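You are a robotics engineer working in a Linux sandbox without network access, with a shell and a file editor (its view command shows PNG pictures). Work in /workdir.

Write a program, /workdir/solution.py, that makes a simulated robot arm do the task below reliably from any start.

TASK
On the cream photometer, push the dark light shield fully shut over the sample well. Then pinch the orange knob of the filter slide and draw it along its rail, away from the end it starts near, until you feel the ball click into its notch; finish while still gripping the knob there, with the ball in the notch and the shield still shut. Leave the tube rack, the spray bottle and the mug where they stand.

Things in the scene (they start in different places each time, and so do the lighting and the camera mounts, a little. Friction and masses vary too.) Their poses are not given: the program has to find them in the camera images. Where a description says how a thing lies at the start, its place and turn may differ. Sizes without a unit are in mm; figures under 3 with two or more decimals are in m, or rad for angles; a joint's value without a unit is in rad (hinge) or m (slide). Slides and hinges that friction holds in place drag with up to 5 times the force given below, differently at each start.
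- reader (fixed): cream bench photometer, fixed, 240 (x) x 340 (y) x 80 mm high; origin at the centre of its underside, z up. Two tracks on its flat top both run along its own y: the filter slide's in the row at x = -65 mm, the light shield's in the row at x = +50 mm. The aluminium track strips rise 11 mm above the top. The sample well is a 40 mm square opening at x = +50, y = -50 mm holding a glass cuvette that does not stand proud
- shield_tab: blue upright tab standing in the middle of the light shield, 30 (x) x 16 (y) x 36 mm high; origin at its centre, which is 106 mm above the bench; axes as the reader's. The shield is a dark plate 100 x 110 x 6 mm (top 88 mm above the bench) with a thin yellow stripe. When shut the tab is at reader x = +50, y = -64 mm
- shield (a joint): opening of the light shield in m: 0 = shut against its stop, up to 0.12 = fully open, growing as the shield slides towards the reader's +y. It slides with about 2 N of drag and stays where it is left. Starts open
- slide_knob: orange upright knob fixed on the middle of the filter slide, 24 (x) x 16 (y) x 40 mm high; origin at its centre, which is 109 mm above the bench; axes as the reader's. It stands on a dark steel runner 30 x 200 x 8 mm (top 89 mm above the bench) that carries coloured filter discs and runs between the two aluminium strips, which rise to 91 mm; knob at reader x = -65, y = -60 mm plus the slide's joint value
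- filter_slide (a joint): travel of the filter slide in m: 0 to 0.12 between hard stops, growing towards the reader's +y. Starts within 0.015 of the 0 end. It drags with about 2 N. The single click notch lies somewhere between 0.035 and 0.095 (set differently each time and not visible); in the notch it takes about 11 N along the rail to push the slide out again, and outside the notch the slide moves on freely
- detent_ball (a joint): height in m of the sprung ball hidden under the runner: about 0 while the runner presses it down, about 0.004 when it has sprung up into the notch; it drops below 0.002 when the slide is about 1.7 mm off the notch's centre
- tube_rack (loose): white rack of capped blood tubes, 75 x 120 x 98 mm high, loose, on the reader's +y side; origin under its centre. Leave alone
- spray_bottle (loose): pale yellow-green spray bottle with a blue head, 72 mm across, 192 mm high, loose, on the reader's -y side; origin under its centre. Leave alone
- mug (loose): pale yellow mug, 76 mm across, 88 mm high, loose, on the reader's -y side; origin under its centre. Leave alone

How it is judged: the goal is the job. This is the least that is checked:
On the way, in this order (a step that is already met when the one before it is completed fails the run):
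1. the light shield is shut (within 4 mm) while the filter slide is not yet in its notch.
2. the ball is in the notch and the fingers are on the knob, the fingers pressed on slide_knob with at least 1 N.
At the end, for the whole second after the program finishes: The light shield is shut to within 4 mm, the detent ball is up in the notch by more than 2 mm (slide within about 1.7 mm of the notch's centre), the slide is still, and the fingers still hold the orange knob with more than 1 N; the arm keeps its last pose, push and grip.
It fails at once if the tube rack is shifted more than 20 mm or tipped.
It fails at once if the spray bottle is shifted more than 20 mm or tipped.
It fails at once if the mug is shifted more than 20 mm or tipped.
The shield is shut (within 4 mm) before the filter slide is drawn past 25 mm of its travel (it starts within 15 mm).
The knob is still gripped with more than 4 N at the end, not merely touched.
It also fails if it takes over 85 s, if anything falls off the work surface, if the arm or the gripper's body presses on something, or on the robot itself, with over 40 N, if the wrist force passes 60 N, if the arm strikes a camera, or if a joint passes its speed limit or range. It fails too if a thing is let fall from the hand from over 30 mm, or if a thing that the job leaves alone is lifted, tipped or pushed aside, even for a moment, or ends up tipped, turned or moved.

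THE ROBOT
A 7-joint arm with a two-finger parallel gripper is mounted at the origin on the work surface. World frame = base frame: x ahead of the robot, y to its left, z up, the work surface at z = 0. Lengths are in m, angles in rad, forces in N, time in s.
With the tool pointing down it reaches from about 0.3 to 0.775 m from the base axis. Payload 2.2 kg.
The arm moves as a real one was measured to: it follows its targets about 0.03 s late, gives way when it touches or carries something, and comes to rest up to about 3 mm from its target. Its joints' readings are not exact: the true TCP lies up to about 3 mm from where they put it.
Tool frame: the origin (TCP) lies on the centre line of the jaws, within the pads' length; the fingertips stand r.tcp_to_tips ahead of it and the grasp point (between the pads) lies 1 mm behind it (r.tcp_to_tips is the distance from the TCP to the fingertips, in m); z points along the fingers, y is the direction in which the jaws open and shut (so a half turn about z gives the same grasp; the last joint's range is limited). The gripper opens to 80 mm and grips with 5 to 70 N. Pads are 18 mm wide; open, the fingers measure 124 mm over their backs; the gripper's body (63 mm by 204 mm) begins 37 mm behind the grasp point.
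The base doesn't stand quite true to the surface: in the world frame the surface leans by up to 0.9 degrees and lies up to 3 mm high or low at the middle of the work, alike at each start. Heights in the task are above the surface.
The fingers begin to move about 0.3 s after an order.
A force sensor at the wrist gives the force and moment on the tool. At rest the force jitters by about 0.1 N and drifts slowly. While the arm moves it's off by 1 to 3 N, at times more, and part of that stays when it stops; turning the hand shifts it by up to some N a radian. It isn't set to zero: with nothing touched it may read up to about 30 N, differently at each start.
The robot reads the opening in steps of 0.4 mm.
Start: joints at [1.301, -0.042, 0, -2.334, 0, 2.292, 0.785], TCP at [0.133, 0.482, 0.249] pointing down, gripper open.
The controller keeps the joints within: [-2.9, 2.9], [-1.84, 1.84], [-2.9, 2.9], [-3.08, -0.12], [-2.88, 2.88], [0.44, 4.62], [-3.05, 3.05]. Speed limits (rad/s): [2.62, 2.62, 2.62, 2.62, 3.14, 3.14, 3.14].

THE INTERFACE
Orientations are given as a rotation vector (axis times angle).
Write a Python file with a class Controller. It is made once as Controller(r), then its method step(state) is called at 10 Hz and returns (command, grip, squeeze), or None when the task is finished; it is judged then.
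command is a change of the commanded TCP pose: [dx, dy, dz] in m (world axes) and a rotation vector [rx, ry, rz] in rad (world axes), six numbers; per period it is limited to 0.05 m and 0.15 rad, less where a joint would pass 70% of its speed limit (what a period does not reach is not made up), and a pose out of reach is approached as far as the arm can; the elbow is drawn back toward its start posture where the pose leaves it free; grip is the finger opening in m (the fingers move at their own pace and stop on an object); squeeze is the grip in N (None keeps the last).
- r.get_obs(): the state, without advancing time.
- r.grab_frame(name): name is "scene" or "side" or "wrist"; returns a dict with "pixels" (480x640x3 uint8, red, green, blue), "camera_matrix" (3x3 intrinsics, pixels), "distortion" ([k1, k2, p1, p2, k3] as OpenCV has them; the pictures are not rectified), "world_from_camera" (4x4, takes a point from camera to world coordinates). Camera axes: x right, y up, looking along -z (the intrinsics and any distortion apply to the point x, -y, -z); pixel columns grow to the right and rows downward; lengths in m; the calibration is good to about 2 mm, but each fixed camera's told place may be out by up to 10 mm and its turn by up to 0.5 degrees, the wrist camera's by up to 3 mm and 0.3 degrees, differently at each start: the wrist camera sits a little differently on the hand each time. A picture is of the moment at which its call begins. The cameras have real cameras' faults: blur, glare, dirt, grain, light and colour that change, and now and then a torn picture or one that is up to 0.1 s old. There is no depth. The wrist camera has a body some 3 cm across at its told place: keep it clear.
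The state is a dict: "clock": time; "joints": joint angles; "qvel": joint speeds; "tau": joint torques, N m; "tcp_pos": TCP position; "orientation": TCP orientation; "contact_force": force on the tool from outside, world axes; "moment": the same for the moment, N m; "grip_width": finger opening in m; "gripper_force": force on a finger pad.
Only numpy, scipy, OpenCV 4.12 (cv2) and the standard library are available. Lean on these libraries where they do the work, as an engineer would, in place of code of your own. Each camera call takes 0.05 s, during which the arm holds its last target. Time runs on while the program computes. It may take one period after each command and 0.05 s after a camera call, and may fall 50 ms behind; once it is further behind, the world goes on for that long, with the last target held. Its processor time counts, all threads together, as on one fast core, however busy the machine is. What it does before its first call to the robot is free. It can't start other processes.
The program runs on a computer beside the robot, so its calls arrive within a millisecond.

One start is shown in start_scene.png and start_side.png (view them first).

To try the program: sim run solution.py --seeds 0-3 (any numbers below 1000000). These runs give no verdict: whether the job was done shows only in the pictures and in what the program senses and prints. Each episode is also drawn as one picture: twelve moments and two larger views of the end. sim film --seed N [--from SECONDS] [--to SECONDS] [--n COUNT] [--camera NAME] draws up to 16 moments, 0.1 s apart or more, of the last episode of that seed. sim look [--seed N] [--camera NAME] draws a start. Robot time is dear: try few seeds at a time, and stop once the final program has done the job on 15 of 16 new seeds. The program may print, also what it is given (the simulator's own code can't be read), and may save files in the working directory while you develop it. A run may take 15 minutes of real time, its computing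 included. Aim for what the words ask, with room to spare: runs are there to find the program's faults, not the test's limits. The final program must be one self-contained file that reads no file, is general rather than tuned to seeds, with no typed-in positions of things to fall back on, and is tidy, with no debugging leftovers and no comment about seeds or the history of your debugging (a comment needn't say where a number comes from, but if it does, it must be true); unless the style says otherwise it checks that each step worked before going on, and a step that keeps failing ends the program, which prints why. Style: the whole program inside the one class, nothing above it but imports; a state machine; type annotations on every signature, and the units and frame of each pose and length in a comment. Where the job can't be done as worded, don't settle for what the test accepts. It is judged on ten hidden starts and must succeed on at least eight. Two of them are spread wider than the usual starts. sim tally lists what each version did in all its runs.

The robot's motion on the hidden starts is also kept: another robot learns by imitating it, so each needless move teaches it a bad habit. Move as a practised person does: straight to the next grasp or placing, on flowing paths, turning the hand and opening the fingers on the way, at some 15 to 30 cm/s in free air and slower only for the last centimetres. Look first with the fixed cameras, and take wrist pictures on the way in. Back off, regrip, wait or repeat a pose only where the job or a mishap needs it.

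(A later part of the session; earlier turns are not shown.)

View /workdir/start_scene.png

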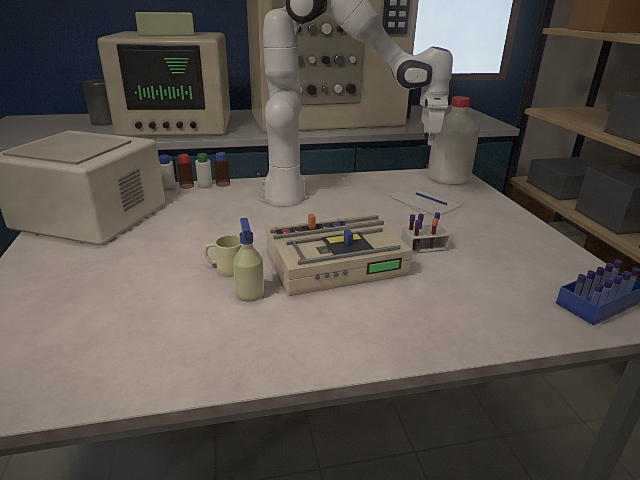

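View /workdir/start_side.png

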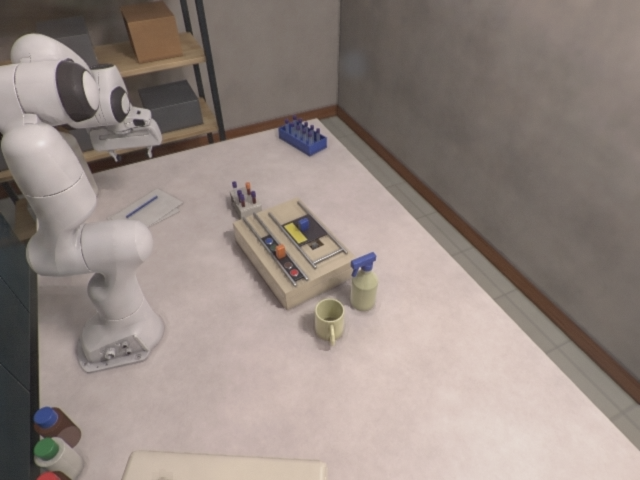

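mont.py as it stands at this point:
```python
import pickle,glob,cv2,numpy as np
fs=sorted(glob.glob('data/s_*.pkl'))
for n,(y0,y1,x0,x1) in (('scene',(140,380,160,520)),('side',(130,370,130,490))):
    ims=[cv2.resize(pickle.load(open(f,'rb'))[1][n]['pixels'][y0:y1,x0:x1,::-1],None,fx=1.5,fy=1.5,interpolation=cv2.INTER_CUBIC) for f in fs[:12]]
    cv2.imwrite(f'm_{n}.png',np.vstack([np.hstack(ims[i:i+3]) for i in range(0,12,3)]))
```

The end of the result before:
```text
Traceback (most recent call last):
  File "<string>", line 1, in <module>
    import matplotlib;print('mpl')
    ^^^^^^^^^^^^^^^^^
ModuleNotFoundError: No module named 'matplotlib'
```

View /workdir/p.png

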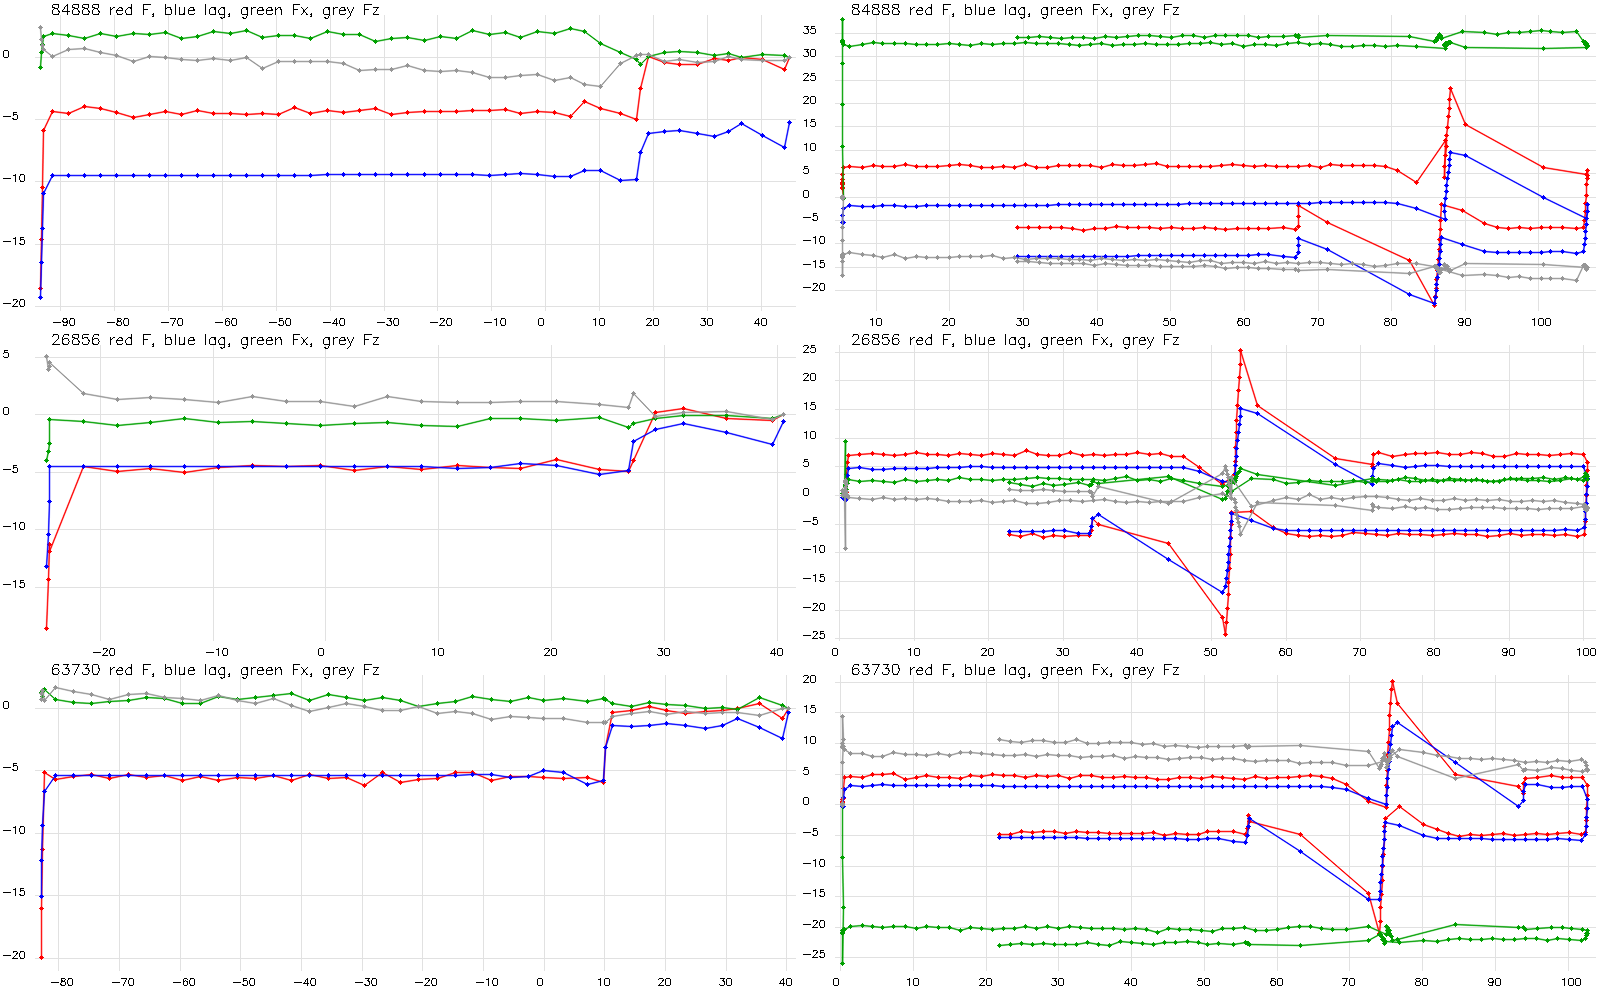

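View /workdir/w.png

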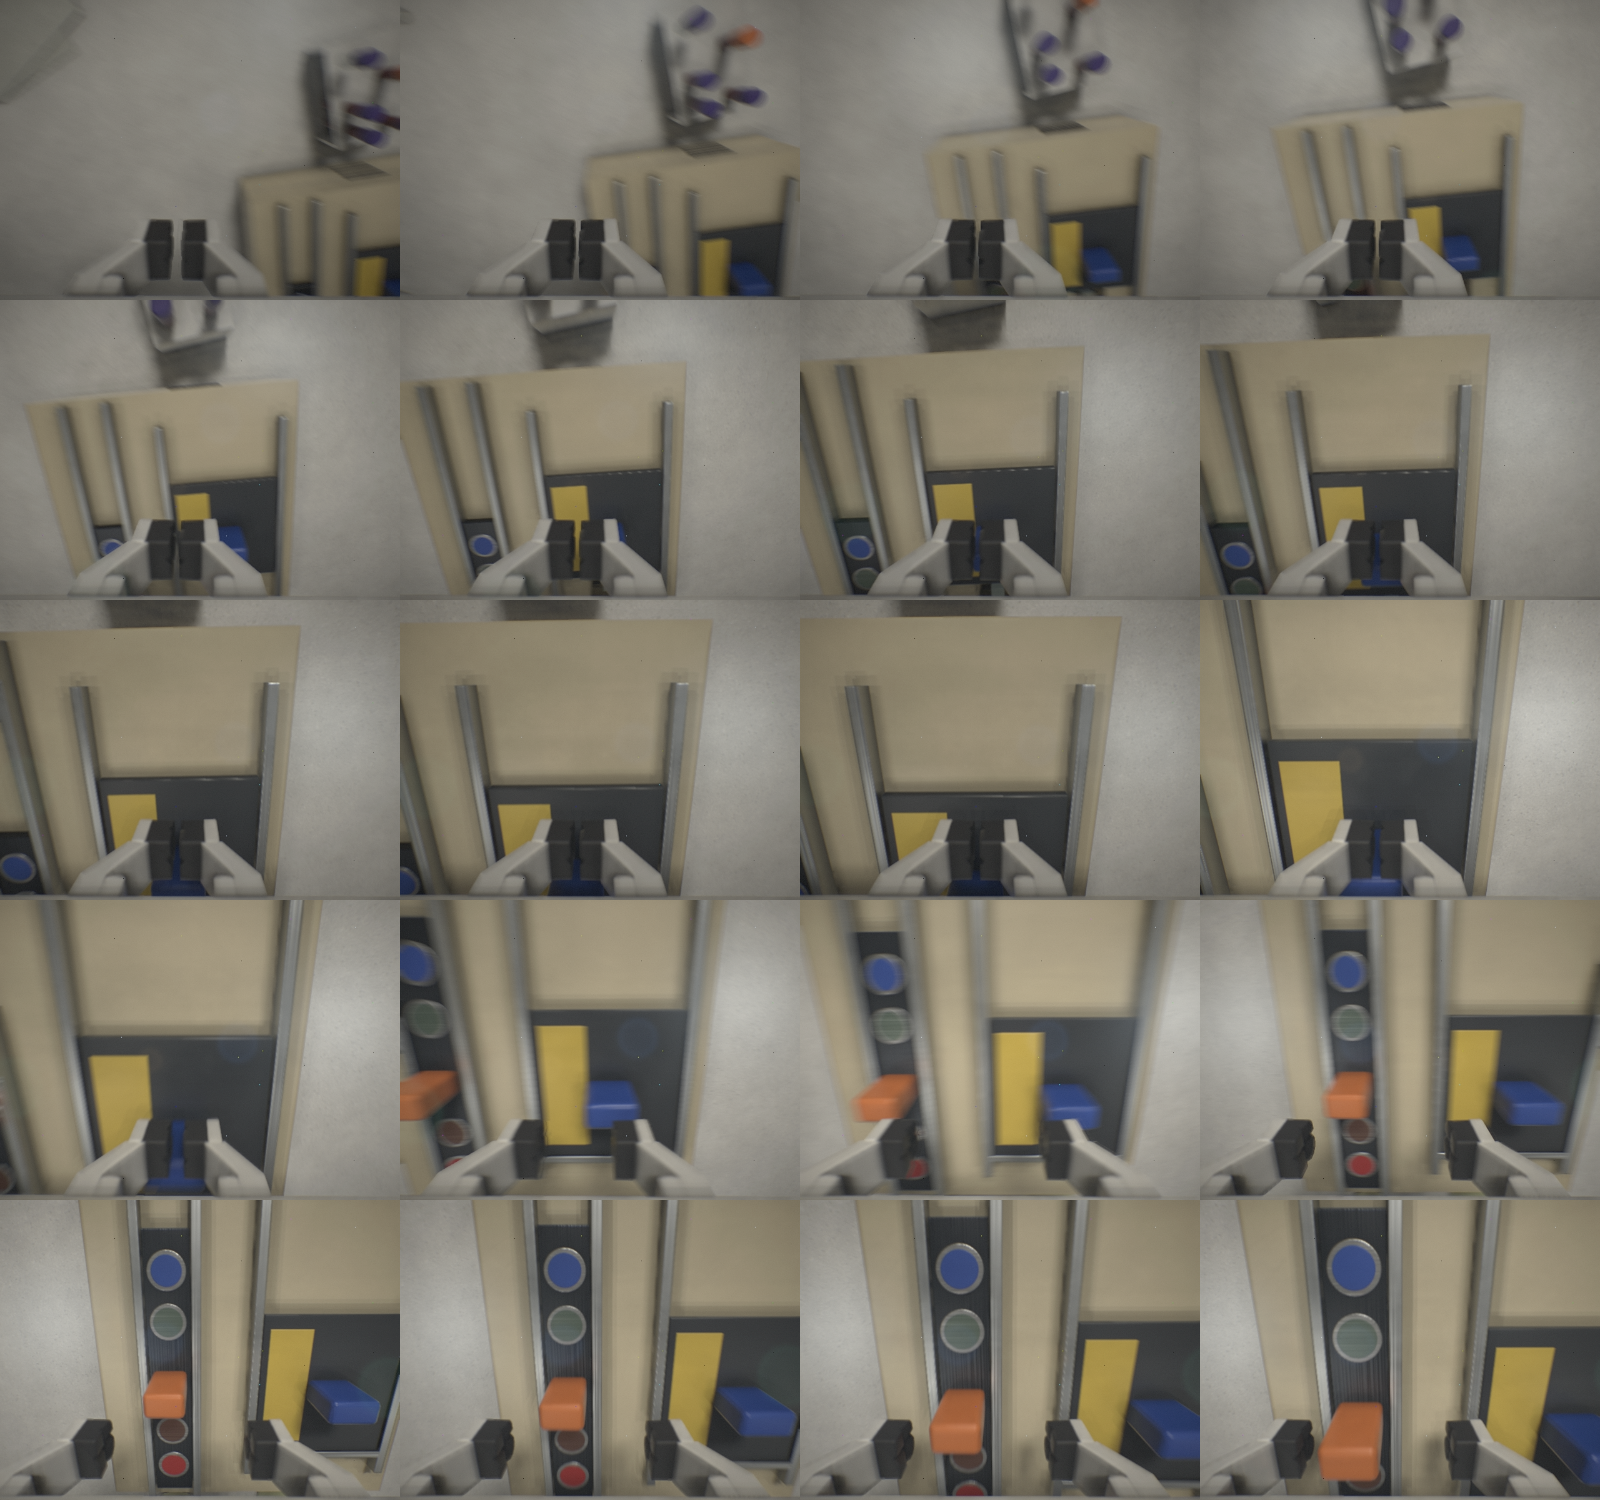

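```bash
cd /workdir; cat > t.py <<'E'
import pickle,numpy as np
np.set_printoptions(precision=1,suppress=True,linewidth=200)
log,fr,(k,t,a,F)=pickle.load(open('data/e_63730.pkl','rb'));M=np.array([[np.cos(a),np.sin(a),0],[-np.sin(a),np.cos(a),0],[0,0,1]])
f0=log[0][2]['contact_force']
for i,(ph,c,s) in enumerate(log):
    if ph in('app','tr','down','grip'):print(ph,round(s['clock'],2),M@(s['tcp_pos']-k)*1e3,M@(c-s['tcp_pos'])*1e3,M@(s['contact_force']-f0),round(s['grip_width']*1e3,1),round(s['gripper_force'],1))
E
python3 t.py
cat > solution.py <<'E'
from typing import Any, Callable, Optional

import cv2
import numpy as np
from scipy.interpolate import BPoly
from scipy.spatial.transform import Rotation


class Controller:
    """Shuts the photometer's light shield, then draws its filter slide into the notch.

    States: survey -> reach_tab -> push -> reach_knob -> pinch -> draw -> ease.
    After a mishap, retreat leads to another try at the step that failed.

    Units are m, rad, N and s. Positions and orientations are in the world frame unless
    marked "reader axes": x across the tracks, y along them, z up.
    """

    PERIOD = 0.1  # s
    MAX_TRIES = 3  # for each step
    MAX_SURVEYS = 10  # pairs of fixed-camera pictures
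    TIME_LIMIT = 80.0  # s

    # The photometer: sizes in m, reader axes; heights in m above the bench.
    SIZE = {"knob": (0.024, 0.016, 0.040), "tab": (0.030, 0.016, 0.036)}
    HEIGHT = {"knob": 0.109, "tab": 0.106}  # of the centres
    TRACK_HEIGHT = 0.086  # half way up the track strips
    TRACK_GAP = 0.115  # x, from the knob's row to the tab's
    SHUT_RANGE = (-0.019, -0.004)  # y of the shut tab, from the knob as it starts
    SHIELD_TRAVEL = 0.120  # y
    NOTCH_RANGE = (0.015, 0.100)  # y from the knob as it starts, with 5 mm to spare

    # Vision.
    COLOUR_LEVELS = (0.10, 0.15, 0.21, 0.29, 0.39, 0.52)  # log ratios of colour channels
    MIN_OVERLAP = 0.45  # blob against expected outline, fixed cameras
    MIN_WRIST_OVERLAP = 0.65  # the same for the wrist camera
    WORK_RADII = (0.25, 0.90)  # m from the base axis
    MATCH_RADIUS = 0.045  # m, between two sightings of one part
    LOOK_HEIGHTS = {"tab": (0.060, 0.115), "knob": (0.015, 0.042)}  # m, TCP above its goal

    # Hand: lengths in m.
    WORK_HEIGHT = 0.113  # TCP above the bench, at the tab and at the knob
    PUSH_OFFSET = 0.017  # reader y, from the tab's centre to the TCP that pushes it
    STAND_OFF = 0.036  # reader y, from the tab's centre to the end of the approach
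    OPEN_WIDTH = 0.058
    PUSH_WIDTH = 0.008
    WIDTH_TOLERANCE = 0.004

    # Speeds in m/s.
    FREE_SPEED = 0.28
    HOP_SPEED = 0.18
    PUSH_SPEED = 0.10
    TOUCH_SPEED = 0.05
    FEEL_SPEED = 0.025
    SEAT_SPEED = 0.012
    ACCELERATION = 0.5  # m/s^2
    BRAKING = 0.3  # m/s^2

    # Forces in N.
    LIGHT_SQUEEZE = 8.0
    FIRM_SQUEEZE = 35.0
    BUMP_FORCE = 15.0  # unexpected contact during a reach
    STOP_FORCE = 13.0  # more than the shield's greatest drag
    NOTCH_FORCE = 4.0  # rise over the slide's drag, well short of leaving the notch
    JAM_FORCE = 32.0
    GIVE = 0.00012  # m per N and period, yielding to loads across the rail
    EASE_GIVE = 0.0003  # m per N and period, letting off the pull along the rail

    def __init__(self, r: Any) -> None:
        cv2.setNumThreads(1)
        self.r = r
        self.obs: dict = r.get_obs()
        self.state: Optional[Callable[[], None]] = self._survey
        self.ticks = 0  # periods spent in the state
        self.failures = {"shield": 0, "slide": 0}

        self.target = np.array(self.obs["tcp_pos"])  # commanded TCP position, m, world
        self.attitude = Rotation.from_rotvec(self.obs["orientation"])  # commanded, world
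        self.grip = self.OPEN_WIDTH  # m
        self.squeeze = self.LIGHT_SQUEEZE  # N
        self.path = np.empty((0, 3))  # TCP position for each coming period, m, world
        self.turns = np.empty((0, 3))  # rotation vector for each coming period, rad, world

        self.axes = np.eye(3)  # rows: the reader's x, y and z as world vectors
        self.place: dict[str, np.ndarray] = {}  # centres of knob and tab, m, world
        self.sighted = False  # the wrist camera has corrected the present reach
        self.shield_shut = False

        self.tare = np.array(self.obs["contact_force"])  # reading in free air, N, world
        self.last_pos = self.target.copy()  # measured TCP a period ago, m, world
        self.slide_start: Optional[np.ndarray] = None  # TCP at the first pinch, m, world
        self.heading = 1.0  # sign of the draw along the reader's y
        self.drags: list[float] = []  # pull while the slide runs freely, N

    def step(self, state: dict) -> Optional[tuple[np.ndarray, float, float]]:
        """Returns the pose change (m and rad, world), the opening (m) and the squeeze (N)."""
        self.obs = state
        target, attitude = self.target.copy(), self.attitude
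        self.ticks += 1
        if state["clock"] > self.TIME_LIMIT:
            self._finish("Failed: out of time.")
        if self.state is not None:
            self.state()
        if self.state is None:
            return None
        self.last_pos = np.array(state["tcp_pos"])
        turn = (self.attitude * attitude.inv()).as_rotvec()
        return np.r_[self.target - target, turn], self.grip, self.squeeze

    # ------------------------------------------------------------------ states

    def _survey(self) -> None:
        """Finds the photometer with the fixed cameras and sets off for the tab."""
        if self._locate_reader():
            self._start_reach_tab()
        elif self.ticks >= self.MAX_SURVEYS:
            self._finish("Failed: the fixed cameras do not show the knob and the tab.")

    def _reach_tab(self) -> None:
        """Swoops down behind the tab, closing the fingers once it was seen between them."""
        if self._bumped():
            self._retry("the hand met something on its way to the tab")
            return
        self._correct_reach("tab")
        if self.sighted or self.target[2] < self.WORK_HEIGHT + self.LOOK_HEIGHTS["tab"][0]:
            self.grip = self.PUSH_WIDTH
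        if self._follow():
            self.tare = np.array(self.obs["contact_force"])
            self._enter(self._push)

    def _push(self) -> None:
        """Pushes the tab along the reader's -y until the shield stands against its stop."""
        along = self.axes[1]
        # Where the fingers put the tab: m from the knob, along the reader's y.
        tab_y = (self.obs["tcp_pos"] - self.place["knob"]) @ along - self.PUSH_OFFSET
        latest, earliest = self.SHUT_RANGE
        slack = 0.012  # m, for the cameras' errors
        resistance = self._force()[1]  # N
        stalled = -self._rail_speed() < 0.4 * self.FEEL_SPEED
        if resistance > self.JAM_FORCE or (stalled and resistance > self.STOP_FORCE):
            if tab_y > earliest + slack:
                self._retry("the shield stuck before it was shut")
            else:
                self.shield_shut = True
                self._start_reach_knob()
        elif tab_y < latest - slack:
            self._retry("the fingers missed the shield's tab")
        elif self.obs["grip_width"] < self.SIZE["tab"][0]:
            room = max(tab_y - earliest - slack, 0.0)  # m before the stop can come
            speed = min(self.PUSH_SPEED, self.TOUCH_SPEED * max(1.0, self.ticks / 3),
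                        self.FEEL_SPEED + room / (3 * self.PERIOD))
            self.target -= speed * self.PERIOD * along
        elif self.ticks > 20:
            self._retry("the fingers did not close for the push")

    def _reach_knob(self) -> None:
        """Hops over to the knob and lowers the open fingers round it."""
        if self.ticks > 4 and self._bumped():
            self._retry("the hand met something on its way to the knob")
            return
        self._correct_reach("knob")
        if len(self.path) <= 3:  # the fingers answer three periods late
            self.grip = 0.0
        if self._follow():
            self.tare = np.array(self.obs["contact_force"])
            self._enter(self._pinch)

    def _pinch(self) -> None:
        """Closes lightly, lets the knob centre the hand, then squeezes."""
        self._give_way()
        if self._knob_between_pads():
            self.squeeze = self.FIRM_SQUEEZE
            if self._knob_held():
                if self.slide_start is None:
                    self.slide_start = np.array(self.obs["tcp_pos"])
                self.drags = []
                self._enter(self._draw)
                return
        if self.ticks > 30 or self.obs["grip_width"] < self.SIZE["knob"][0] / 2:
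            self._retry("the fingers did not close on the knob")

    def _draw(self) -> None:
        """Draws the slide until the notch catches it: it stands although the pull rises."""
        travel = (self.obs["tcp_pos"] - self.slide_start) @ self.axes[1]  # m, reader y
        pull = -self.heading * self._force()[1]  # N
        self.place["knob"][:2] = self.obs["tcp_pos"][:2]
        if not self._knob_held():
            self._retry("the knob slipped from the fingers")
            return
        if pull > self.JAM_FORCE:
            self._retry("the slide jammed")
            return
        first, last = self.NOTCH_RANGE
        running = self.heading * self._rail_speed() > 0.4 * self.FEEL_SPEED
        caught = not running and len(self.drags) >= 3 and first < travel < last
        if running:
            self.drags.append(pull)
        if caught and pull > np.median(self.drags) + self.NOTCH_FORCE:
            self._enter(self._ease)
        elif self.heading < 0 and travel < first:
            self._finish("Failed: no notch was felt in either direction.")
        else:
            if travel > last:
                self.heading = -1.0
            speed = self.SEAT_SPEED if caught else self.FEEL_SPEED
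            self.target += self.heading * speed * self.PERIOD * self.axes[1]
            self._give_way()

    def _ease(self) -> None:
        """Lets off the pull and checks that the gripped slide rests where it was caught."""
        load = self._force()[1]  # N
        drift = (self.obs["tcp_pos"] - self.place["knob"]) @ self.axes[1]  # m, reader y
        still = abs(self._rail_speed()) < 0.002  # m/s
        if not self._knob_held() or abs(drift) > 0.002 or self.ticks > 20:
            self._retry("the slide did not come to rest in the notch")
        elif still and abs(load) < self.NOTCH_FORCE:
            self._finish("Done: shield shut, ball in its notch, knob held.")
        else:
            self.target += self.EASE_GIVE * load * self.axes[1]
            self._give_way()

    def _retreat(self) -> None:
        """Lets go and lifts the hand clear, then takes up the step that failed."""
        if self.obs["grip_width"] < self.OPEN_WIDTH / 2 and self.ticks < 15:
            return
        if len(self.path):
            self._follow()
        elif self.shield_shut:
            self._start_reach_knob()
        else:
            self._enter(self._survey)

    # ------------------------------------------------------------- transitions

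    def _enter(self, state: Callable[[], None]) -> None:
        self.state, self.ticks = state, 0

    def _finish(self, message: str) -> None:
        print(message)
        self.state = None

    def _retry(self, reason: str) -> None:
        """Starts a retreat, or ends the program if the step has failed too often."""
        job = "slide" if self.shield_shut else "shield"
        self.failures[job] += 1
        if self.failures[job] >= self.MAX_TRIES:
            self._finish(f"Failed: {reason}.")
            return
        print(f"Trying again: {reason}.")
        self.target = np.array(self.obs["tcp_pos"])  # takes the load off
        self.grip, self.squeeze = self.OPEN_WIDTH, self.LIGHT_SQUEEZE
        lift = 0.06 if self.shield_shut else 0.15  # m above the working height
        top = np.r_[self.target[:2], max(self.WORK_HEIGHT + lift, self.target[2] + 0.01)]
        self._plan([top], self.HOP_SPEED, self.FEEL_SPEED)
        self._enter(self._retreat)

    def _start_reach_tab(self) -> None:
        goal = np.r_[self.place["tab"][:2], self.WORK_HEIGHT] + self.STAND_OFF * self.axes[1]
        # Control points: m from the goal, reader axes.
        swoop = np.array([[0, 0.05, 0.17], [0, 0.02, 0.15], [0, 0.025, 0.04], [0, 0, 0]])
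        self._plan(list(goal + swoop @ self.axes), self.FREE_SPEED, self.TOUCH_SPEED)
        self._enter(self._reach_tab)
        self._follow()

    def _start_reach_knob(self) -> None:
        goal = np.r_[self.place["knob"][:2], self.WORK_HEIGHT]
        here = np.r_[self.obs["tcp_pos"][:2], self.WORK_HEIGHT]
        # Control points: m from here and m from the goal, reader axes.
        rise = np.array([[0, 0.025, 0.02], [0, 0.005, 0.08]])
        fall = np.array([[0, 0, 0.08], [0, 0, 0.06], [0, 0, 0.04], [0, 0, 0]])
        points = list(goal + fall @ self.axes)
        if self.state == self._push:
            points = list(here + rise @ self.axes) + points
        self.grip = self.OPEN_WIDTH
        self._plan(points, self.HOP_SPEED, self.FEEL_SPEED)
        self._enter(self._reach_knob)
        self._follow()

    # ------------------------------------------------------------------ motion

    def _plan(self, points: list[np.ndarray], top_speed: float, end_speed: float) -> None:
        """Times a Bezier curve from the target by these control points (m, world; m/s).

        On the way the hand turns to point down with its jaws across the tracks.
        """
        curve = BPoly(np.array([self.target, *points])[:, None], [0, 1])(np.linspace(0, 1, 200))
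        arc = np.r_[0, np.cumsum(np.linalg.norm(np.diff(curve, axis=0), axis=1))]  # m
        marks, speed = [0.0], 0.0  # m along the curve, m/s
        while marks[-1] < arc[-1]:
            left = max(arc[-1] - marks[-1] - speed * self.PERIOD, 0.0)  # m
            speed = min(top_speed, speed + self.ACCELERATION * self.PERIOD,
                        np.sqrt(end_speed ** 2 + 2 * self.BRAKING * left))
            marks.append(marks[-1] + speed * self.PERIOD)
        share = np.array(marks) / marks[-1]
        self.path = np.column_stack([np.interp(share[1:] * arc[-1], arc, c) for c in curve.T])
        across, along, up = self.axes
        turn = Rotation.from_matrix(np.column_stack([along, across, -up])) * self.attitude.inv()
        self.turns = np.outer(np.diff(self._blend(share / 0.8)), turn.as_rotvec())
        self.sighted = False

    def _follow(self) -> bool:
        """Commands the path's next pose; true if that was its last."""
        self.target = self.path[0].copy()
        self.attitude = Rotation.from_rotvec(self.turns[0]) * self.attitude
        self.path, self.turns = self.path[1:], self.turns[1:]
        return len(self.path) == 0

    def _correct_reach(self, part: str) -> None:
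        """On the way down, bends the path to where the wrist camera shows the part."""
        low, high = self.LOOK_HEIGHTS[part]
        descending = self.path[0, 2] < self.target[2]
        if self.sighted or not descending or not low < self.target[2] - self.WORK_HEIGHT < high:
            return
        match = self._best_near(self._sightings(self.r.grab_frame("wrist"), part), self.place[part])
        if match is None or match[0] < self.MIN_WRIST_OVERLAP:
            return
        shift = match[1] - self.place[part]  # m, world
        self.place = {name: centre + shift for name, centre in self.place.items()}
        share = np.arange(1, len(self.path) + 1) / len(self.path)
        self.path = self.path + np.outer(self._blend(share / 0.8), shift)
        self.sighted = True

    def _give_way(self) -> None:
        """Yields to sideways and vertical loads, so that the hand follows the rail."""
        load = self._force() * [1, 0, 1]
        load -= np.clip(load, -1.5, 1.5)  # N, dead band for the sensor's error
        self.target += np.clip(self.GIVE * load, -0.002, 0.002) @ self.axes  # m

    @staticmethod
    def _blend(share: np.ndarray) -> np.ndarray:
        """Rises smoothly from 0 to 1 as the share does, and stays there."""
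        share = np.clip(share, 0, 1)
        return share ** 2 * (3 - 2 * share)

    # ------------------------------------------------------------------- touch

    def _force(self) -> np.ndarray:
        """Force on the tool: N, reader axes."""
        return self.axes @ (self.obs["contact_force"] - self.tare)

    def _rail_speed(self) -> float:
        """TCP speed over the last period: m/s along the reader's y."""
        return float((self.obs["tcp_pos"] - self.last_pos) @ self.axes[1]) / self.PERIOD

    def _bumped(self) -> bool:
        return bool(np.linalg.norm(self._force()) > self.BUMP_FORCE)

    def _knob_between_pads(self) -> bool:
        return abs(self.obs["grip_width"] - self.SIZE["knob"][0]) < self.WIDTH_TOLERANCE

    def _knob_held(self) -> bool:
        return self._knob_between_pads() and self.obs["gripper_force"] > self.FIRM_SQUEEZE / 2

    # ------------------------------------------------------------------ vision

    def _locate_reader(self) -> bool:
        """Sets the reader's axes and the places of knob and tab from the fixed cameras."""
        frames, views, edges = [], [], []
        for camera in ("scene", "side"):
            frames.append(self.r.grab_frame(camera))
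            views.append({part: self._sightings(frames[-1], part) for part in self.SIZE})
            edges.append(self._edges(frames[-1]))
        edges = np.concatenate(edges)
        best = 2.0  # summed overlap; more than one camera alone can give
        found = False
        for view, other in (views, views[::-1]):
            for (knob_fit, knob), (tab_fit, tab) in product(view["knob"], view["tab"]):
                axes = self._reader_axes(edges, knob, tab)
                if axes is None:
                    continue
                score, place = knob_fit + tab_fit, {"knob": knob, "tab": tab}
                shifts = {}  # half way to the other camera's sighting, m, world
                for part, centre in place.items():
                    match = self._best_near(other[part], centre)
                    if match is not None:
                        score += match[0]
                        shifts[part] = (match[1] - centre) / 2
                if score > best:
                    common = np.mean(list(shifts.values()), axis=0)
                    self.place = {part: place[part] + shifts.get(part, common) for part in place}
                    self.axes, best, found = axes, score, True
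        return found

    def _reader_axes(self, edges: np.ndarray, knob: np.ndarray,
                     tab: np.ndarray) -> Optional[np.ndarray]:
        """Reader axes from the edges round a knob and a tab (m, world), if they fit its layout."""
        gap = tab - knob
        if not 0.8 * self.TRACK_GAP < np.linalg.norm(gap) < 1.6 * self.TRACK_GAP:
            return None
        near = edges[np.linalg.norm(edges.mean(axis=1) - (knob + tab) / 2, axis=1) < 0.18]  # m
        if len(near) < 4:
            return None
        spans = near[:, 1] - near[:, 0]
        # Four times the angle is the same for edges along and across the tracks.
        phases = np.exp(4j * np.arctan2(spans[:, 1], spans[:, 0]))
        votes = (np.abs(np.angle(phases / phases[:, None])) < 0.16) * np.sum(spans ** 2, axis=1)
        yaw = np.angle(votes[votes.sum(axis=1).argmax()] @ phases) / 4  # rad about world z
        # The tab bears between -0.2 and 0.8 rad from the reader's x, which settles the quadrant.
        yaw += np.pi / 2 * np.round((np.arctan2(gap[1], gap[0]) - 0.3 - yaw) / (np.pi / 2))
        axes = Rotation.from_euler("z", yaw).as_matrix().T
        across, along, _ = axes @ gap  # m, reader axes
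        slack = 0.015  # m
        fits = (abs(across - self.TRACK_GAP) < slack
                and self.SHUT_RANGE[0] - slack < along < self.SHIELD_TRAVEL + slack)
        return axes if fits else None

    def _edges(self, frame: dict) -> np.ndarray:
        """Long straight edges, cast on the tracks' plane: n x 2 ends x 3, m, world."""
        grey = cv2.cvtColor(frame["pixels"], cv2.COLOR_RGB2GRAY)
        lines = cv2.createLineSegmentDetector().detect(grey)[0]
        if lines is None:
            return np.empty((0, 2, 3))
        ends = self._cast(frame, lines, self.TRACK_HEIGHT).reshape(-1, 2, 3)
        return ends[np.linalg.norm(ends[:, 1] - ends[:, 0], axis=1) > 0.04]  # m

    def _sightings(self, frame: dict, part: str) -> list[tuple[float, np.ndarray]]:
        """Blobs of the part's colour and shape, best first: (overlap, centre in m, world)."""
        colour = self._colour_map(frame["pixels"], part)
        fits = []
        for level in self.COLOUR_LEVELS:
            mask = cv2.morphologyEx(np.uint8(colour > level), cv2.MORPH_OPEN, np.ones((3, 3)))
            contours = cv2.findContours(mask, cv2.RETR_EXTERNAL, cv2.CHAIN_APPROX_SIMPLE)[0]
            fits += [self._fit_box(frame, c, part) for c in contours if cv2.contourArea(c) > 25]
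        sightings = []
        for overlap, centre in sorted(fits, key=lambda fit: -fit[0]):
            is_new = all(np.linalg.norm(centre - seen) > 0.015 for _, seen in sightings)  # m
            if overlap > self.MIN_OVERLAP and is_new:
                sightings.append((overlap, centre))
        return sightings

    def _best_near(self, sightings: list[tuple[float, np.ndarray]],
                   centre: np.ndarray) -> Optional[tuple[float, np.ndarray]]:
        """The best sighting close to this centre (m, world), if there is one."""
        near = (s for s in sightings if np.linalg.norm(s[1] - centre) < self.MATCH_RADIUS)
        return next(near, None)

    def _fit_box(self, frame: dict, contour: np.ndarray, part: str) -> tuple[float, np.ndarray]:
        """Lays the part's box over a blob (pixels): (overlap 0..1, centre in m, world)."""
        blob = cv2.convexHull(np.float32(contour))
        height = self.HEIGHT[part]
        seen = self._cast(frame, self._centroid(blob), height)[0]
        if not self.WORK_RADII[0] < np.hypot(*seen[:2]) < self.WORK_RADII[1]:
            return 0.0, seen
        corners = np.array(list(product((-0.5, 0.5), repeat=3))) * self.SIZE[part] @ self.axes
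        centre = seen
        for _ in range(3):
            outline = cv2.convexHull(self._project(frame, centre + corners))
            centre = centre + seen - self._cast(frame, self._centroid(outline), height)[0]
        shared = cv2.intersectConvexConvex(blob, outline)[0]
        return shared / (cv2.contourArea(blob) + cv2.contourArea(outline) - shared), centre

    @staticmethod
    def _colour_map(pixels: np.ndarray, part: str) -> np.ndarray:
        """How orange (knob) or blue (tab) each pixel is, whatever the light's colour."""
        logs = cv2.log(cv2.GaussianBlur(np.float32(pixels), (0, 0), 0.8) + 8)
        red, green, blue = cv2.split(logs)
        warm, yellow = red - green, green - blue
        warm -= np.median(warm[160:400:4, ::4])
        yellow -= np.median(yellow[160:400:4, ::4])
        if part == "knob":
            return np.minimum(warm, 1.5 * yellow)
        return np.minimum(-yellow, -yellow - warm)

    @staticmethod
    def _centroid(polygon: np.ndarray) -> np.ndarray:
        """Centre of area of a polygon, in pixels."""
        moments = cv2.moments(polygon)
        return np.array([moments["m10"], moments["m01"]]) / max(moments["m00"], 1e-9)

    @staticmethod
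    def _cast(frame: dict, pixels: np.ndarray, height: float) -> np.ndarray:
        """Where the pixels' rays meet the level plane at this height (m): n x 3, m, world."""
        pose = np.asarray(frame["world_from_camera"])
        ideal = cv2.undistortPoints(np.float64(pixels).reshape(-1, 1, 2),
                                    np.asarray(frame["camera_matrix"]),
                                    np.asarray(frame["distortion"])).reshape(-1, 2)
        rays = np.c_[ideal, np.ones(len(ideal))] * [1, -1, -1] @ pose[:3, :3].T
        return pose[:3, 3] + rays * (height - pose[2, 3]) / np.minimum(rays[:, 2:], -1e-3)

    @staticmethod
    def _project(frame: dict, points: np.ndarray) -> np.ndarray:
        """The pixels (n x 2) at which these points (n x 3, m, world) appear."""
        pose = np.asarray(frame["world_from_camera"])
        local = (points - pose[:3, 3]) @ pose[:3, :3] * [1, -1, -1]  # m, OpenCV camera axes
        pixels = cv2.projectPoints(local, np.zeros(3), np.zeros(3),
                                   np.asarray(frame["camera_matrix"]),
                                   np.asarray(frame["distortion"]))[0]
        return np.float32(pixels.reshape(-1, 2))
E
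sed -i '1i from itertools import product' solution.py
cat > off.py <<'E'
import glob,pickle,time,numpy as np
from solution import Controller
np.set_printoptions(precision=3,suppress=True,linewidth=200,legacy='1.25')
class Rb:
    def __init__(s,st,F):s.st=st;s.F=F
    def get_obs(s):return s.st
    def grab_frame(s,n):return s.F[n]
for fn in sorted(glob.glob('data/s_*.pkl')):
    st,F=pickle.load(open(fn,'rb'));c=Controller(Rb(st,F));t=time.process_time();ok=c._locate_reader();t=time.process_time()-t
    print(fn,ok,round(t,3),c.place, ok and c.axes@(c.place['tab']-c.place['knob']))
    for n in('scene','side'):
        ax=c._reader_axes(c._edges(F[n]),c.place['knob'],c.place['tab']) if ok else None
        print('   ',n,None if ax is None else round(np.degrees(np.arctan2(ax[0,1],ax[0,0])),1),*[[(round(a,2),b[:2]) for a,b in c._sightings(F[n],p)] for p in('knob','tab')])
    e=fn.replace('s_','e_')
    if glob.glob(e):
        for ph,s,f in pickle.load(open(e,'rb'))[1][16:]:
            t=time.process_time();print('      w',ph,s['tcp_pos'],[(round(a,2),b[:2]) for a,b in c._sightings(f,'knob')],round(time.process_time()-t,3),[(round(a,2),b[:2]) for a,b in c._sightings(f,'tab')])
E
python3 off.py | sed 's/array//g'
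```

```text
app 0.0 [-346.   442.2  139.6] [0. 0. 0.] [0. 0. 0.] 80.6 0.0
app 0.2 [-344.3  441.8  139.5] [ 2.7 -2.1  0. ] [-1.1  0.4 -0.1] 80.6 0.0
app 0.35 [-334.6  437.2  138.8] [ 5.7 -4.9  0.5] [-2.2  0.6 -0.3] 80.6 0.0
app 0.45 [-316.2  426.6  138.6] [ 7.2 -6.1  0.3] [-0.8  0.4 -0.8] 78.2 0.0
app 0.6 [-291.   411.5  139. ] [ 7.9 -6.3 -0.5] [-2.8  1.5  0.2] 64.8 0.0
app 0.7 [-264.1  395.4  137.6] [11.5 -8.4  0.1] [-1.1  1.8  0.4] 54.9 0.0
app 0.85 [-227.5  373.4  137.3] [ 8.6 -6.8 -0.6] [-2.2  1.4  0.5] 39.9 0.0
app 0.95 [-196.4  354.1  135.9] [13.1 -9.4 -0.5] [-2.2  2.   0. ] 30.0 0.0
app 1.1 [-156.8  327.6  135.1] [ 9.8 -5.5 -1.4] [-2.1  1.3  0.7] 15.0 0.0
app 1.2 [-125.9  307.5  133.3] [14.5 -8.1 -1.7] [-3.2  1.4  0. ] 5.9 0.0
app 1.35 [-86.4 281.2 130.1] [ 9.2 -4.1 -1.2] [-2.8  1.1 -0.8] 4.0 0.0
app 1.45 [-58.  263.4 127.8] [12.7 -7.7 -2.1] [-1.6  2.3 -0.8] 4.0 0.0
app 1.6 [-24.5 239.  123.2] [ 8.1 -3.3 -1.3] [-1.6  1.7 -0.3] 4.0 0.0
app 1.7 [ -1.2 223.8 120.1] [10.6 -6.5 -2.7] [-0.8  1.2  0.1] 4.0 0.0
app 1.85 [ 25.1 203.3 113.6] [ 6.4 -2.6 -1.4] [-1.1  0.9 -0.4] 4.0 0.0
app 1.95 [ 42.3 191.4 109.5] [ 8.  -5.3 -3.2] [-1.9  1.2  0.8] 4.0 0.0
app 2.1 [ 61.1 174.8 101.6] [ 4.5 -1.4 -1.9] [-0.5  0.4 -0.1] 4.0 0.0
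app 2.2 [ 72.4 166.1  96.2] [ 5.4 -3.4 -3.7] [-0.7  1.5  0.3] 4.0 0.0
app 2.35 [ 84.2 154.6  87. ] [ 2.9 -0.8 -2.3] [-0.3  0.7  0.4] 4.0 0.0
app 2.45 [ 90.6 149.   80.3] [ 3.5 -2.4 -4.1] [-0.5  0.6  0.6] 4.0 0.0
app 2.6 [ 97.2 141.3  70.1] [ 1.8 -0.3 -2.6] [ 0.1 -0.   0.6] 4.0 0.0
app 2.7 [100.1 138.2  62.7] [ 2.3 -1.5 -4.2] [-0.5  0.2  0.9] 4.0 0.0
app 2.85 [103.3 133.5  52.1] [ 1.1  0.1 -2.7] [-0.3  0.3  0.4] 4.0 0.0
app 2.95 [104.3 132.2  44.7] [ 1.4 -0.8 -4.2] [-0.3 -0.2  0.9] 4.0 0.0
app 3.1 [105.7 129.7  34.5] [ 0.6  0.2 -2.6] [0.  0.1 0.1] 4.0 0.0
app 3.2 [106.  129.5  27.9] [ 0.7 -0.5 -3.8] [-0.3 -0.   0.8] 4.0 0.0
app 3.35 [106.6 128.3  19.3] [ 0.2  0.1 -2.2] [ 0.5 -0.5  0.7] 4.0 0.0
app 3.45 [106.5 128.7  14.2] [ 0.4 -0.5 -3. ] [-0.4  0.3  0.4] 4.0 0.0
app 3.6 [106.8 128.2   8.2] [ 0.1 -0.2 -1.4] [-0.  -0.1  0.5] 4.0 0.0
app 3.7 [106.6 128.8   5.6] [ 0.3 -0.7 -1.6] [-0.1 -0.1  0.4] 4.0 0.0
tr 8.55 [108.2   5.    3.8] [ -1.4 -17.9  -0.8] [ 1.1 24.   0.9] 4.0 12.0
tr 8.65 [108.3   5.1   4. ] [ -1.5 -16.9   2.3] [ 3.4 22.5 -5.8] 4.0 11.1
tr 8.8 [108.3   5.2   4.8] [ -2.5 -14.3   9.9] [  6.2  18.9 -17.3] 4.0 9.1
tr 8.9 [106.2   5.2  12. ] [ -4.3 -10.8  13.8] [  4.6  14.3 -14.6] 6.3 6.8
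tr 9.05 [99.2 -2.1 34.4] [-5.6 -0.1  2.5] [ 1.1 -1.9  0.9] 19.8 0.0
tr 9.15 [88.  -3.2 45.5] [-7.8  3.5  0.8] [ 1.7 -2.1  0.2] 29.6 0.0
tr 9.3 [69.8  3.6 50.6] [-7.8 -2.   2. ] [ 1.9  0.7 -0.5] 44.6 0.0
tr 9.4 [51.3  2.7 53.4] [-10.1  -0.9   2.5] [1.2 0.4 0.3] 54.5 0.0
tr 9.55 [28.4  1.6 58.4] [-7.3 -0.5 -1.7] [1.9 0.2 0.6] 59.6 0.0
tr 9.65 [11.6  1.1 56. ] [-5.7 -0.7  0.3] [ 0.8 -0.6 -0.1] 60.0 0.0
down 9.8 [ 0.8  0.5 56.5] [-0.8 -0.5 -0.5] [ 0.1 -0.2  0.4] 60.0 0.0
down 9.9 [-0.2  0.4 55.7] [ 0.2 -0.4 -1.8] [-0.1  0.   0.2] 60.0 0.0
down 10.05 [-0.2  0.4 52.2] [ 0.2 -0.4 -4.1] [ 0.3 -0.   1.4] 60.0 0.0
down 10.15 [-0.6  0.5 44.7] [ 0.6 -0.5 -4.5] [-0.1  0.   0.4] 60.0 0.0
down 10.3 [-0.1  0.4 34.4] [ 0.1 -0.4 -3.4] [ 0.6 -0.2  0.3] 60.0 0.0
down 10.4 [-0.4  0.3 26.6] [ 0.4 -0.3 -4.8] [-0.4  0.   0.5] 60.0 0.0
down 10.55 [-0.2  0.2 16.3] [ 0.2 -0.2 -2.5] [0.2 0.4 0.1] 60.0 0.0
down 10.65 [-0.3  0.2 11. ] [ 0.3 -0.2 -2.8] [ 0.4  0.2 -0.1] 60.0 0.0
grip 10.8 [-0.1  0.2  6.3] [ 0.1 -0.2 -0.3] [-0.   0.   0.2] 60.0 0.0
grip 10.9 [-0.1  0.3  6.3] [ 0.1 -0.3 -0.3] [0.3 0.1 0.3] 60.0 0.0
grip 11.0 [-0.1  0.3  6.3] [ 0.1 -0.3 -0.3] [0.1 0.1 0. ] 60.0 0.0
grip 11.1 [-0.1  0.3  6.3] [ 0.1 -0.3 -0.3] [0.1 0.2 0.1] 60.0 0.0
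grip 11.2 [-0.1  0.3  6.3] [ 0.1 -0.3 -0.3] [0.1 0.2 0.3] 53.7 0.0
grip 11.3 [-1.2  0.3  6.1] [ 1.2 -0.3 -0.1] [-8.6 -0.3  7.1] 44.2 3.8
grip 11.4 [-5.8  0.3  5.9] [ 5.8 -0.3  0.1] [-16.7  -1.   10.9] 34.4 8.5
grip 11.5 [-10.5   0.3   5.9] [10.5 -0.3  0.1] [-26.   -0.8  14.6] 24.5 12.9
grip 11.6 [-10.9   0.3   6. ] [10.9 -0.3  0. ] [-20.8  -0.4  10.2] 23.7 39.8
grip 11.7 [-10.9   0.3   6. ] [10.9 -0.3  0. ] [-20.8  -0.3   9.7] 23.7 39.8
grip 11.8 [-10.9   0.3   6. ] [10.9 -0.3  0. ] [-21.1  -0.1   9.5] 23.7 39.8
grip 11.9 [-10.9   0.3   6. ] [10.9 -0.3  0. ] [-20.8  -0.5   9.7] 23.7 39.8
data/s_10305.pkl True 0.121 {'knob': ([ 0.55 , -0.045,  0.109]), 'tab': ([ 0.678, -0.045,  0.106])} [ 0.119  0.047 -0.003]
    scene -21.9 [(0.48, ([-0.094, -0.357]))] [(0.7, ([-0.24 , -0.443])), (0.64, ([ 0.675, -0.05 ])), (0.63, ([0.751, 0.215])), (0.6, ([-0.221, -0.228])), (0.54, ([-0.252, -0.068]))]
    side -20.8 [(0.9, ([ 0.553, -0.039])), (0.66, ([-0.161, -0.354])), (0.47, ([-0.166, -0.232]))] [(0.89, ([ 0.681, -0.04 ])), (0.81, ([-0.191, -0.2  ])), (0.5, ([ 0.647, -0.236]))]
data/s_13454.pkl True 0.147 {'knob': ([0.48 , 0.033, 0.109]), 'tab': ([0.616, 0.015, 0.106])} [ 0.117  0.071 -0.003]
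    scene -39.3 [(0.87, ([0.479, 0.034])), (0.64, ([-0.047, -0.33 ]))] [(0.83, ([0.613, 0.013])), (0.8, ([-0.285, -0.428])), (0.74, ([-0.265, -0.208])), (0.66, ([0.739, 0.205])), (0.62, ([ 0.278, -0.223])), (0.58, ([ 0.358, -0.768])), (0.55, ([0.637, 0.012])), (0.47, ([-0.344, -0.033])), (0.45, ([-0.311, -0.423]))]
    side -37.9 [(0.86, ([0.482, 0.032]))] [(0.71, ([-0.289,  0.374])), (0.67, ([-0.199, -0.207])), (0.52, ([ 0.47 , -0.175])), (0.5, ([0.619, 0.019])), (0.47, ([-0.329,  0.517]))]
data/s_14602.pkl True 0.142 {'knob': ([ 0.519, -0.116,  0.109]), 'tab': ([ 0.672, -0.079,  0.106])} [ 0.12   0.1   -0.003]
    scene -26.9 [(0.67, ([ 0.522, -0.12 ])), (0.64, ([-0.054, -0.33 ]))] [(0.87, ([ 0.675, -0.081])), (0.72, ([-0.23 , -0.422])), (0.69, ([-0.223, -0.207])), (0.66, ([ 0.42 , -0.387])), (0.59, ([-0.249, -0.421])), (0.54, ([0.788, 0.081])), (0.53, ([ 0.397, -0.393])), (0.52, ([-0.291, -0.121])), (0.49, ([-0.274,  0.126]))]
    side -25.6 [(0.81, ([ 0.517, -0.112])), (0.57, ([-0.296,  0.614])), (0.51, ([-0.027,  0.837]))] [(0.85, ([ 0.668, -0.073])), (0.73, ([-0.201, -0.195])), (0.56, ([ 0.584, -0.325]))]
data/s_23557.pkl True 0.169 {'knob': ([0.53 , 0.07 , 0.109]), 'tab': ([0.673, 0.085, 0.106])} [ 0.123  0.075 -0.003]
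    scene -26.1 [(0.76, ([0.526, 0.063])), (0.7, ([-0.08 , -0.354]))] [(0.8, ([0.666, 0.079])), (0.68, ([ 0.4  , -0.174])), (0.68, ([0.74 , 0.283])), (0.66, ([-0.273, -0.45 ])), (0.64, ([-0.313,  0.125])), (0.62, ([-0.263, -0.233])), (0.6, ([ 0.346, -0.79 ])), (0.5, ([-0.039,  0.274])), (0.5, ([-0.193,  0.296])), (0.5, ([-0.307, -0.074])), (0.48, ([-0.347, -0.35 ])), (0.45, ([-0.317,  0.418]))]
    side -24.6 [(0.88, ([0.533, 0.077])), (0.62, ([-0.163, -0.368])), (0.53, ([-0.17, -0.24])), (0.5, ([-0.229,  0.469])), (0.46, ([-0.02 ,  0.808]))] [(0.87, ([0.672, 0.093])), (0.75, ([-0.197, -0.208])), (0.51, ([ 0.578, -0.11 ]))]
data/s_26856.pkl True 0.125 {'knob': ([ 0.486, -0.065,  0.109]), 'tab': ([0.569, 0.025, 0.106])} [ 0.116  0.039 -0.003]
    scene 29.1 [(0.66, ([ 0.494, -0.061]))] [(0.73, ([0.577, 0.027])), (0.66, ([-0.22 , -0.433])), (0.63, ([ 0.581, -0.192])), (0.63, ([-0.213, -0.221])), (0.59, ([ 0.561, -0.19 ]))]
    side 29.1 [(0.91, ([ 0.478, -0.069])), (0.5, ([-0.247,  0.581]))] [(0.78, ([-0.192, -0.215])), (0.76, ([0.561, 0.023])), (0.61, ([ 0.728, -0.156]))]
      w tr [0.577 0.002 0.119] [] 0.01 [(0.71, ([ 0.582, -0.009]))]
      w tr [ 0.563 -0.017  0.155] [(0.7, ([ 0.483, -0.054]))] 0.01 [(0.88, ([ 0.585, -0.011]))]
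      w tr [ 0.528 -0.033  0.162] [(0.91, ([ 0.478, -0.059]))] 0.011 [(0.92, ([ 0.585, -0.012])), (0.45, ([0.45 , 0.008]))]
      w tr [ 0.493 -0.058  0.165] [(0.89, ([ 0.478, -0.059]))] 0.012 [(0.92, ([ 0.584, -0.014])), (0.48, ([0.446, 0.004]))]
      w down [ 0.483 -0.066  0.165] [(0.88, ([ 0.478, -0.059]))] 0.01 [(0.88, ([ 0.582, -0.014]))]
      w down [ 0.482 -0.066  0.154] [(0.9, ([ 0.478, -0.059]))] 0.012 [(0.71, ([ 0.578, -0.015]))]
      w down [ 0.482 -0.066  0.136] [(0.9, ([ 0.478, -0.059]))] 0.01 [(0.46, ([ 0.567, -0.015]))]
      w down [ 0.482 -0.066  0.12 ] [(0.89, ([ 0.478, -0.059]))] 0.007 []
data/s_33597.pkl True 0.089 {'knob': ([0.536, 0.004, 0.109]), 'tab': ([0.651, 0.077, 0.106])} [ 0.116  0.072 -0.003]
    scene -0.2 [(0.71, ([0.539, 0.001])), (0.45, ([-0.077, -0.34 ]))] [(0.82, ([0.655, 0.076])), (0.5, ([-0.286, -0.33 ])), (0.49, ([ 0.372, -0.756])), (0.47, ([-0.234, -0.431])), (0.46, ([0.66 , 0.291]))]
    side 0.8 [(0.74, ([0.534, 0.007])), (0.49, ([-0.175, -0.238])), (0.47, ([0.604, 0.057]))] [(0.85, ([-0.2  , -0.206])), (0.84, ([0.648, 0.079])), (0.72, ([ 0.719, -0.151]))]
data/s_37692.pkl True 0.086 {'knob': ([0.491, 0.055, 0.109]), 'tab': ([0.59 , 0.15 , 0.106])} [ 0.115  0.075 -0.003]
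    scene 8.9 [(0.85, ([0.509, 0.061]))] [(0.77, ([0.609, 0.153])), (0.75, ([-0.163,  0.628])), (0.69, ([0.538, 0.345])), (0.67, ([0.629, 0.145])), (0.63, ([0.024, 0.328])), (0.53, ([-0.197, -0.215])), (0.52, ([ 0.545, -0.111])), (0.46, ([-0.259, -0.332])), (0.46, ([-0.214, -0.43 ]))]
    side 11.3 [(0.92, ([0.472, 0.05 ])), (0.62, ([-0.237,  0.513])), (0.59, ([-0.173, -0.25 ]))] [(0.84, ([-0.198, -0.219])), (0.83, ([0.572, 0.146])), (0.7, ([ 0.688, -0.081]))]
data/s_40779.pkl True 0.082 {'knob': ([ 0.507, -0.028,  0.109]), 'tab': ([0.64 , 0.009, 0.106])} [ 0.119  0.07  -0.003]
    scene -15.7 [(0.66, ([ 0.499, -0.026]))] [(0.77, ([0.634, 0.011])), (0.62, ([-0.299, -0.447])), (0.58, ([ 0.342, -0.782])), (0.58, ([-0.286, -0.225])), (0.49, ([ 0.447, -0.312])), (0.46, ([0.311, 0.75 ]))]
    side -13.8 [(0.86, ([ 0.514, -0.03 ])), (0.58, ([-0.175, -0.242])), (0.48, ([-0.221, -0.24 ])), (0.45, ([-0.167, -0.361]))] [(0.87, ([0.645, 0.006])), (0.77, ([-0.203, -0.208])), (0.68, ([0.679, 0.215])), (0.58, ([ 0.637, -0.248])), (0.52, ([0.438, 0.708])), (0.5, ([0.13, 0.73])), (0.47, ([-0.013,  0.709]))]
data/s_63730.pkl True 0.082 {'knob': ([0.451, 0.017, 0.109]), 'tab': ([0.563, 0.095, 0.106])} [ 0.106  0.086 -0.003]
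    scene -4.3 [(0.86, ([0.447, 0.014])), (0.47, ([-0.046, -0.338]))] [(0.67, ([0.558, 0.093])), (0.55, ([-0.227, -0.425])), (0.52, ([ 0.404, -0.203])), (0.5, ([ 0.22 , -0.849])), (0.5, ([-0.232, -0.212])), (0.46, ([ 0.383, -0.776]))]
    side -4.0 [(0.56, ([-0.155, -0.242]))] [(0.86, ([-0.183, -0.205])), (0.79, ([0.568, 0.097])), (0.68, ([ 0.586, -0.155]))]
      w tr [0.553 0.013 0.121] [(0.62, ([0.531, 0.032]))] 0.006 [(0.67, ([ 0.551, -0.004]))]
      w tr [0.534 0.006 0.154] [(0.63, ([0.444, 0.013]))] 0.007 [(0.86, ([ 0.55 , -0.003])), (0.52, ([0.565, 0.037]))]
      w tr [0.498 0.014 0.162] [(0.87, ([0.436, 0.011]))] 0.008 [(0.88, ([ 0.551, -0.003])), (0.45, ([0.538, 0.042]))]
      w tr [0.458 0.015 0.165] [(0.9, ([0.436, 0.011])), (0.45, ([0.511, 0.02 ]))] 0.008 [(0.88, ([ 0.55 , -0.005])), (0.46, ([0.445, 0.083]))]
      w down [0.446 0.016 0.165] [(0.86, ([0.435, 0.011]))] 0.008 [(0.84, ([ 0.548, -0.005])), (0.47, ([0.437, 0.042]))]
      w down [0.446 0.016 0.154] [(0.9, ([0.435, 0.01 ]))] 0.009 [(0.85, ([ 0.548, -0.005]))]
      w down [0.446 0.016 0.136] [(0.89, ([0.435, 0.01 ])), (0.46, ([0.507, 0.024]))] 0.008 [(0.68, ([ 0.543, -0.003]))]
      w down [0.446 0.015 0.12 ] [(0.88, ([0.435, 0.01 ])), (0.48, ([0.505, 0.029]))] 0.008 []
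data/s_66068.pkl True 0.09 {'knob': ([0.556, 0.112, 0.109]), 'tab': ([0.694, 0.194, 0.106])} [ 0.116  0.111 -0.003]
    scene -13.6 [(0.46, ([0.345, 0.788]))] [(0.86, ([0.697, 0.189])), (0.7, ([-0.269, -0.447])), (0.63, ([ 0.526, -0.101])), (0.62, ([-0.324, -0.155])), (0.6, ([-0.152,  0.862])), (0.59, ([-0.338, -0.109])), (0.56, ([0.041, 0.845])), (0.55, ([-0.053,  0.247])), (0.54, ([-0.255,  0.214])), (0.54, ([-0.18 ,  0.576])), (0.51, ([0.758, 0.367])), (0.51, ([-0.249, -0.229])), (0.5, ([ 0.338, -0.79 ])), (0.5, ([0.053, 0.769]))]
    side -12.0 [(0.86, ([0.553, 0.117])), (0.66, ([-0.292,  0.814])), (0.62, ([-0.019,  0.82 ]))] [(0.84, ([0.691, 0.198])), (0.8, ([-0.199, -0.208])), (0.59, ([ 0.691, -0.05 ]))]
data/s_69112.pkl True 0.077 {'knob': ([ 0.576, -0.094,  0.109]), 'tab': ([ 0.689, -0.043,  0.106])} [ 0.116  0.044 -0.003]
    scene 3.1 [(0.83, ([ 0.581, -0.091])), (0.46, ([-0.044, -0.347]))] [(0.73, ([ 0.694, -0.04 ])), (0.46, ([-0.233, -0.434])), (0.46, ([ 0.613, -0.294]))]
    side 4.5 [(0.55, ([-0.165, -0.243])), (0.54, ([-0.267,  0.777]))] [(0.86, ([-0.187, -0.212])), (0.73, ([ 0.771, -0.248])), (0.67, ([ 0.684, -0.046])), (0.55, ([-0.243, -0.268]))]
data/s_84888.pkl True 0.1 {'knob': ([ 0.52 , -0.127,  0.109]), 'tab': ([ 0.635, -0.02 ,  0.106])} [ 0.121  0.1   -0.003]
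    scene 3.2 [(0.85, ([ 0.51 , -0.124])), (0.51, ([-0.14 , -0.358]))] [(0.83, ([ 0.63 , -0.017])), (0.77, ([ 0.524, -0.374])), (0.68, ([-0.289,  0.188])), (0.61, ([-0.185,  0.335])), (0.59, ([ 0.329, -0.787])), (0.59, ([-0.219,  0.512])), (0.58, ([-0.214,  0.641])), (0.56, ([-0.091,  0.252])), (0.53, ([ 0.304, -0.799])), (0.5, ([-0.293, -0.214])), (0.47, ([ 0.547, -0.372])), (0.46, ([-0.307, -0.436]))]
    side 3.9 [(0.87, ([ 0.531, -0.13 ])), (0.69, ([-0.254,  0.555]))] [(0.85, ([-0.199, -0.208])), (0.83, ([ 0.641, -0.023])), (0.68, ([ 0.725, -0.315]))]
      w tr [ 0.636 -0.114  0.12 ] [] 0.009 []
      w tr [ 0.616 -0.123  0.155] [(0.92, ([ 0.539, -0.127]))] 0.014 [(0.87, ([ 0.655, -0.13 ]))]
      w tr [ 0.576 -0.119  0.162] [(0.89, ([ 0.539, -0.127]))] 0.011 [(0.91, ([ 0.656, -0.131])), (0.5, ([ 0.539, -0.053]))]
      w tr [ 0.532 -0.123  0.166] [(0.89, ([ 0.539, -0.127]))] 0.01 [(0.81, ([ 0.651, -0.13 ])), (0.55, ([ 0.533, -0.054]))]
      w down [ 0.519 -0.124  0.165] [(0.9, ([ 0.538, -0.127]))] 0.01 [(0.57, ([ 0.644, -0.129]))]
      w down [ 0.518 -0.124  0.154] [(0.92, ([ 0.538, -0.127]))] 0.01 []
      w down [ 0.519 -0.124  0.136] [(0.93, ([ 0.538, -0.127]))] 0.01 []
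      w down [ 0.519 -0.124  0.12 ] [(0.93, ([ 0.538, -0.127]))] 0.01 []
```

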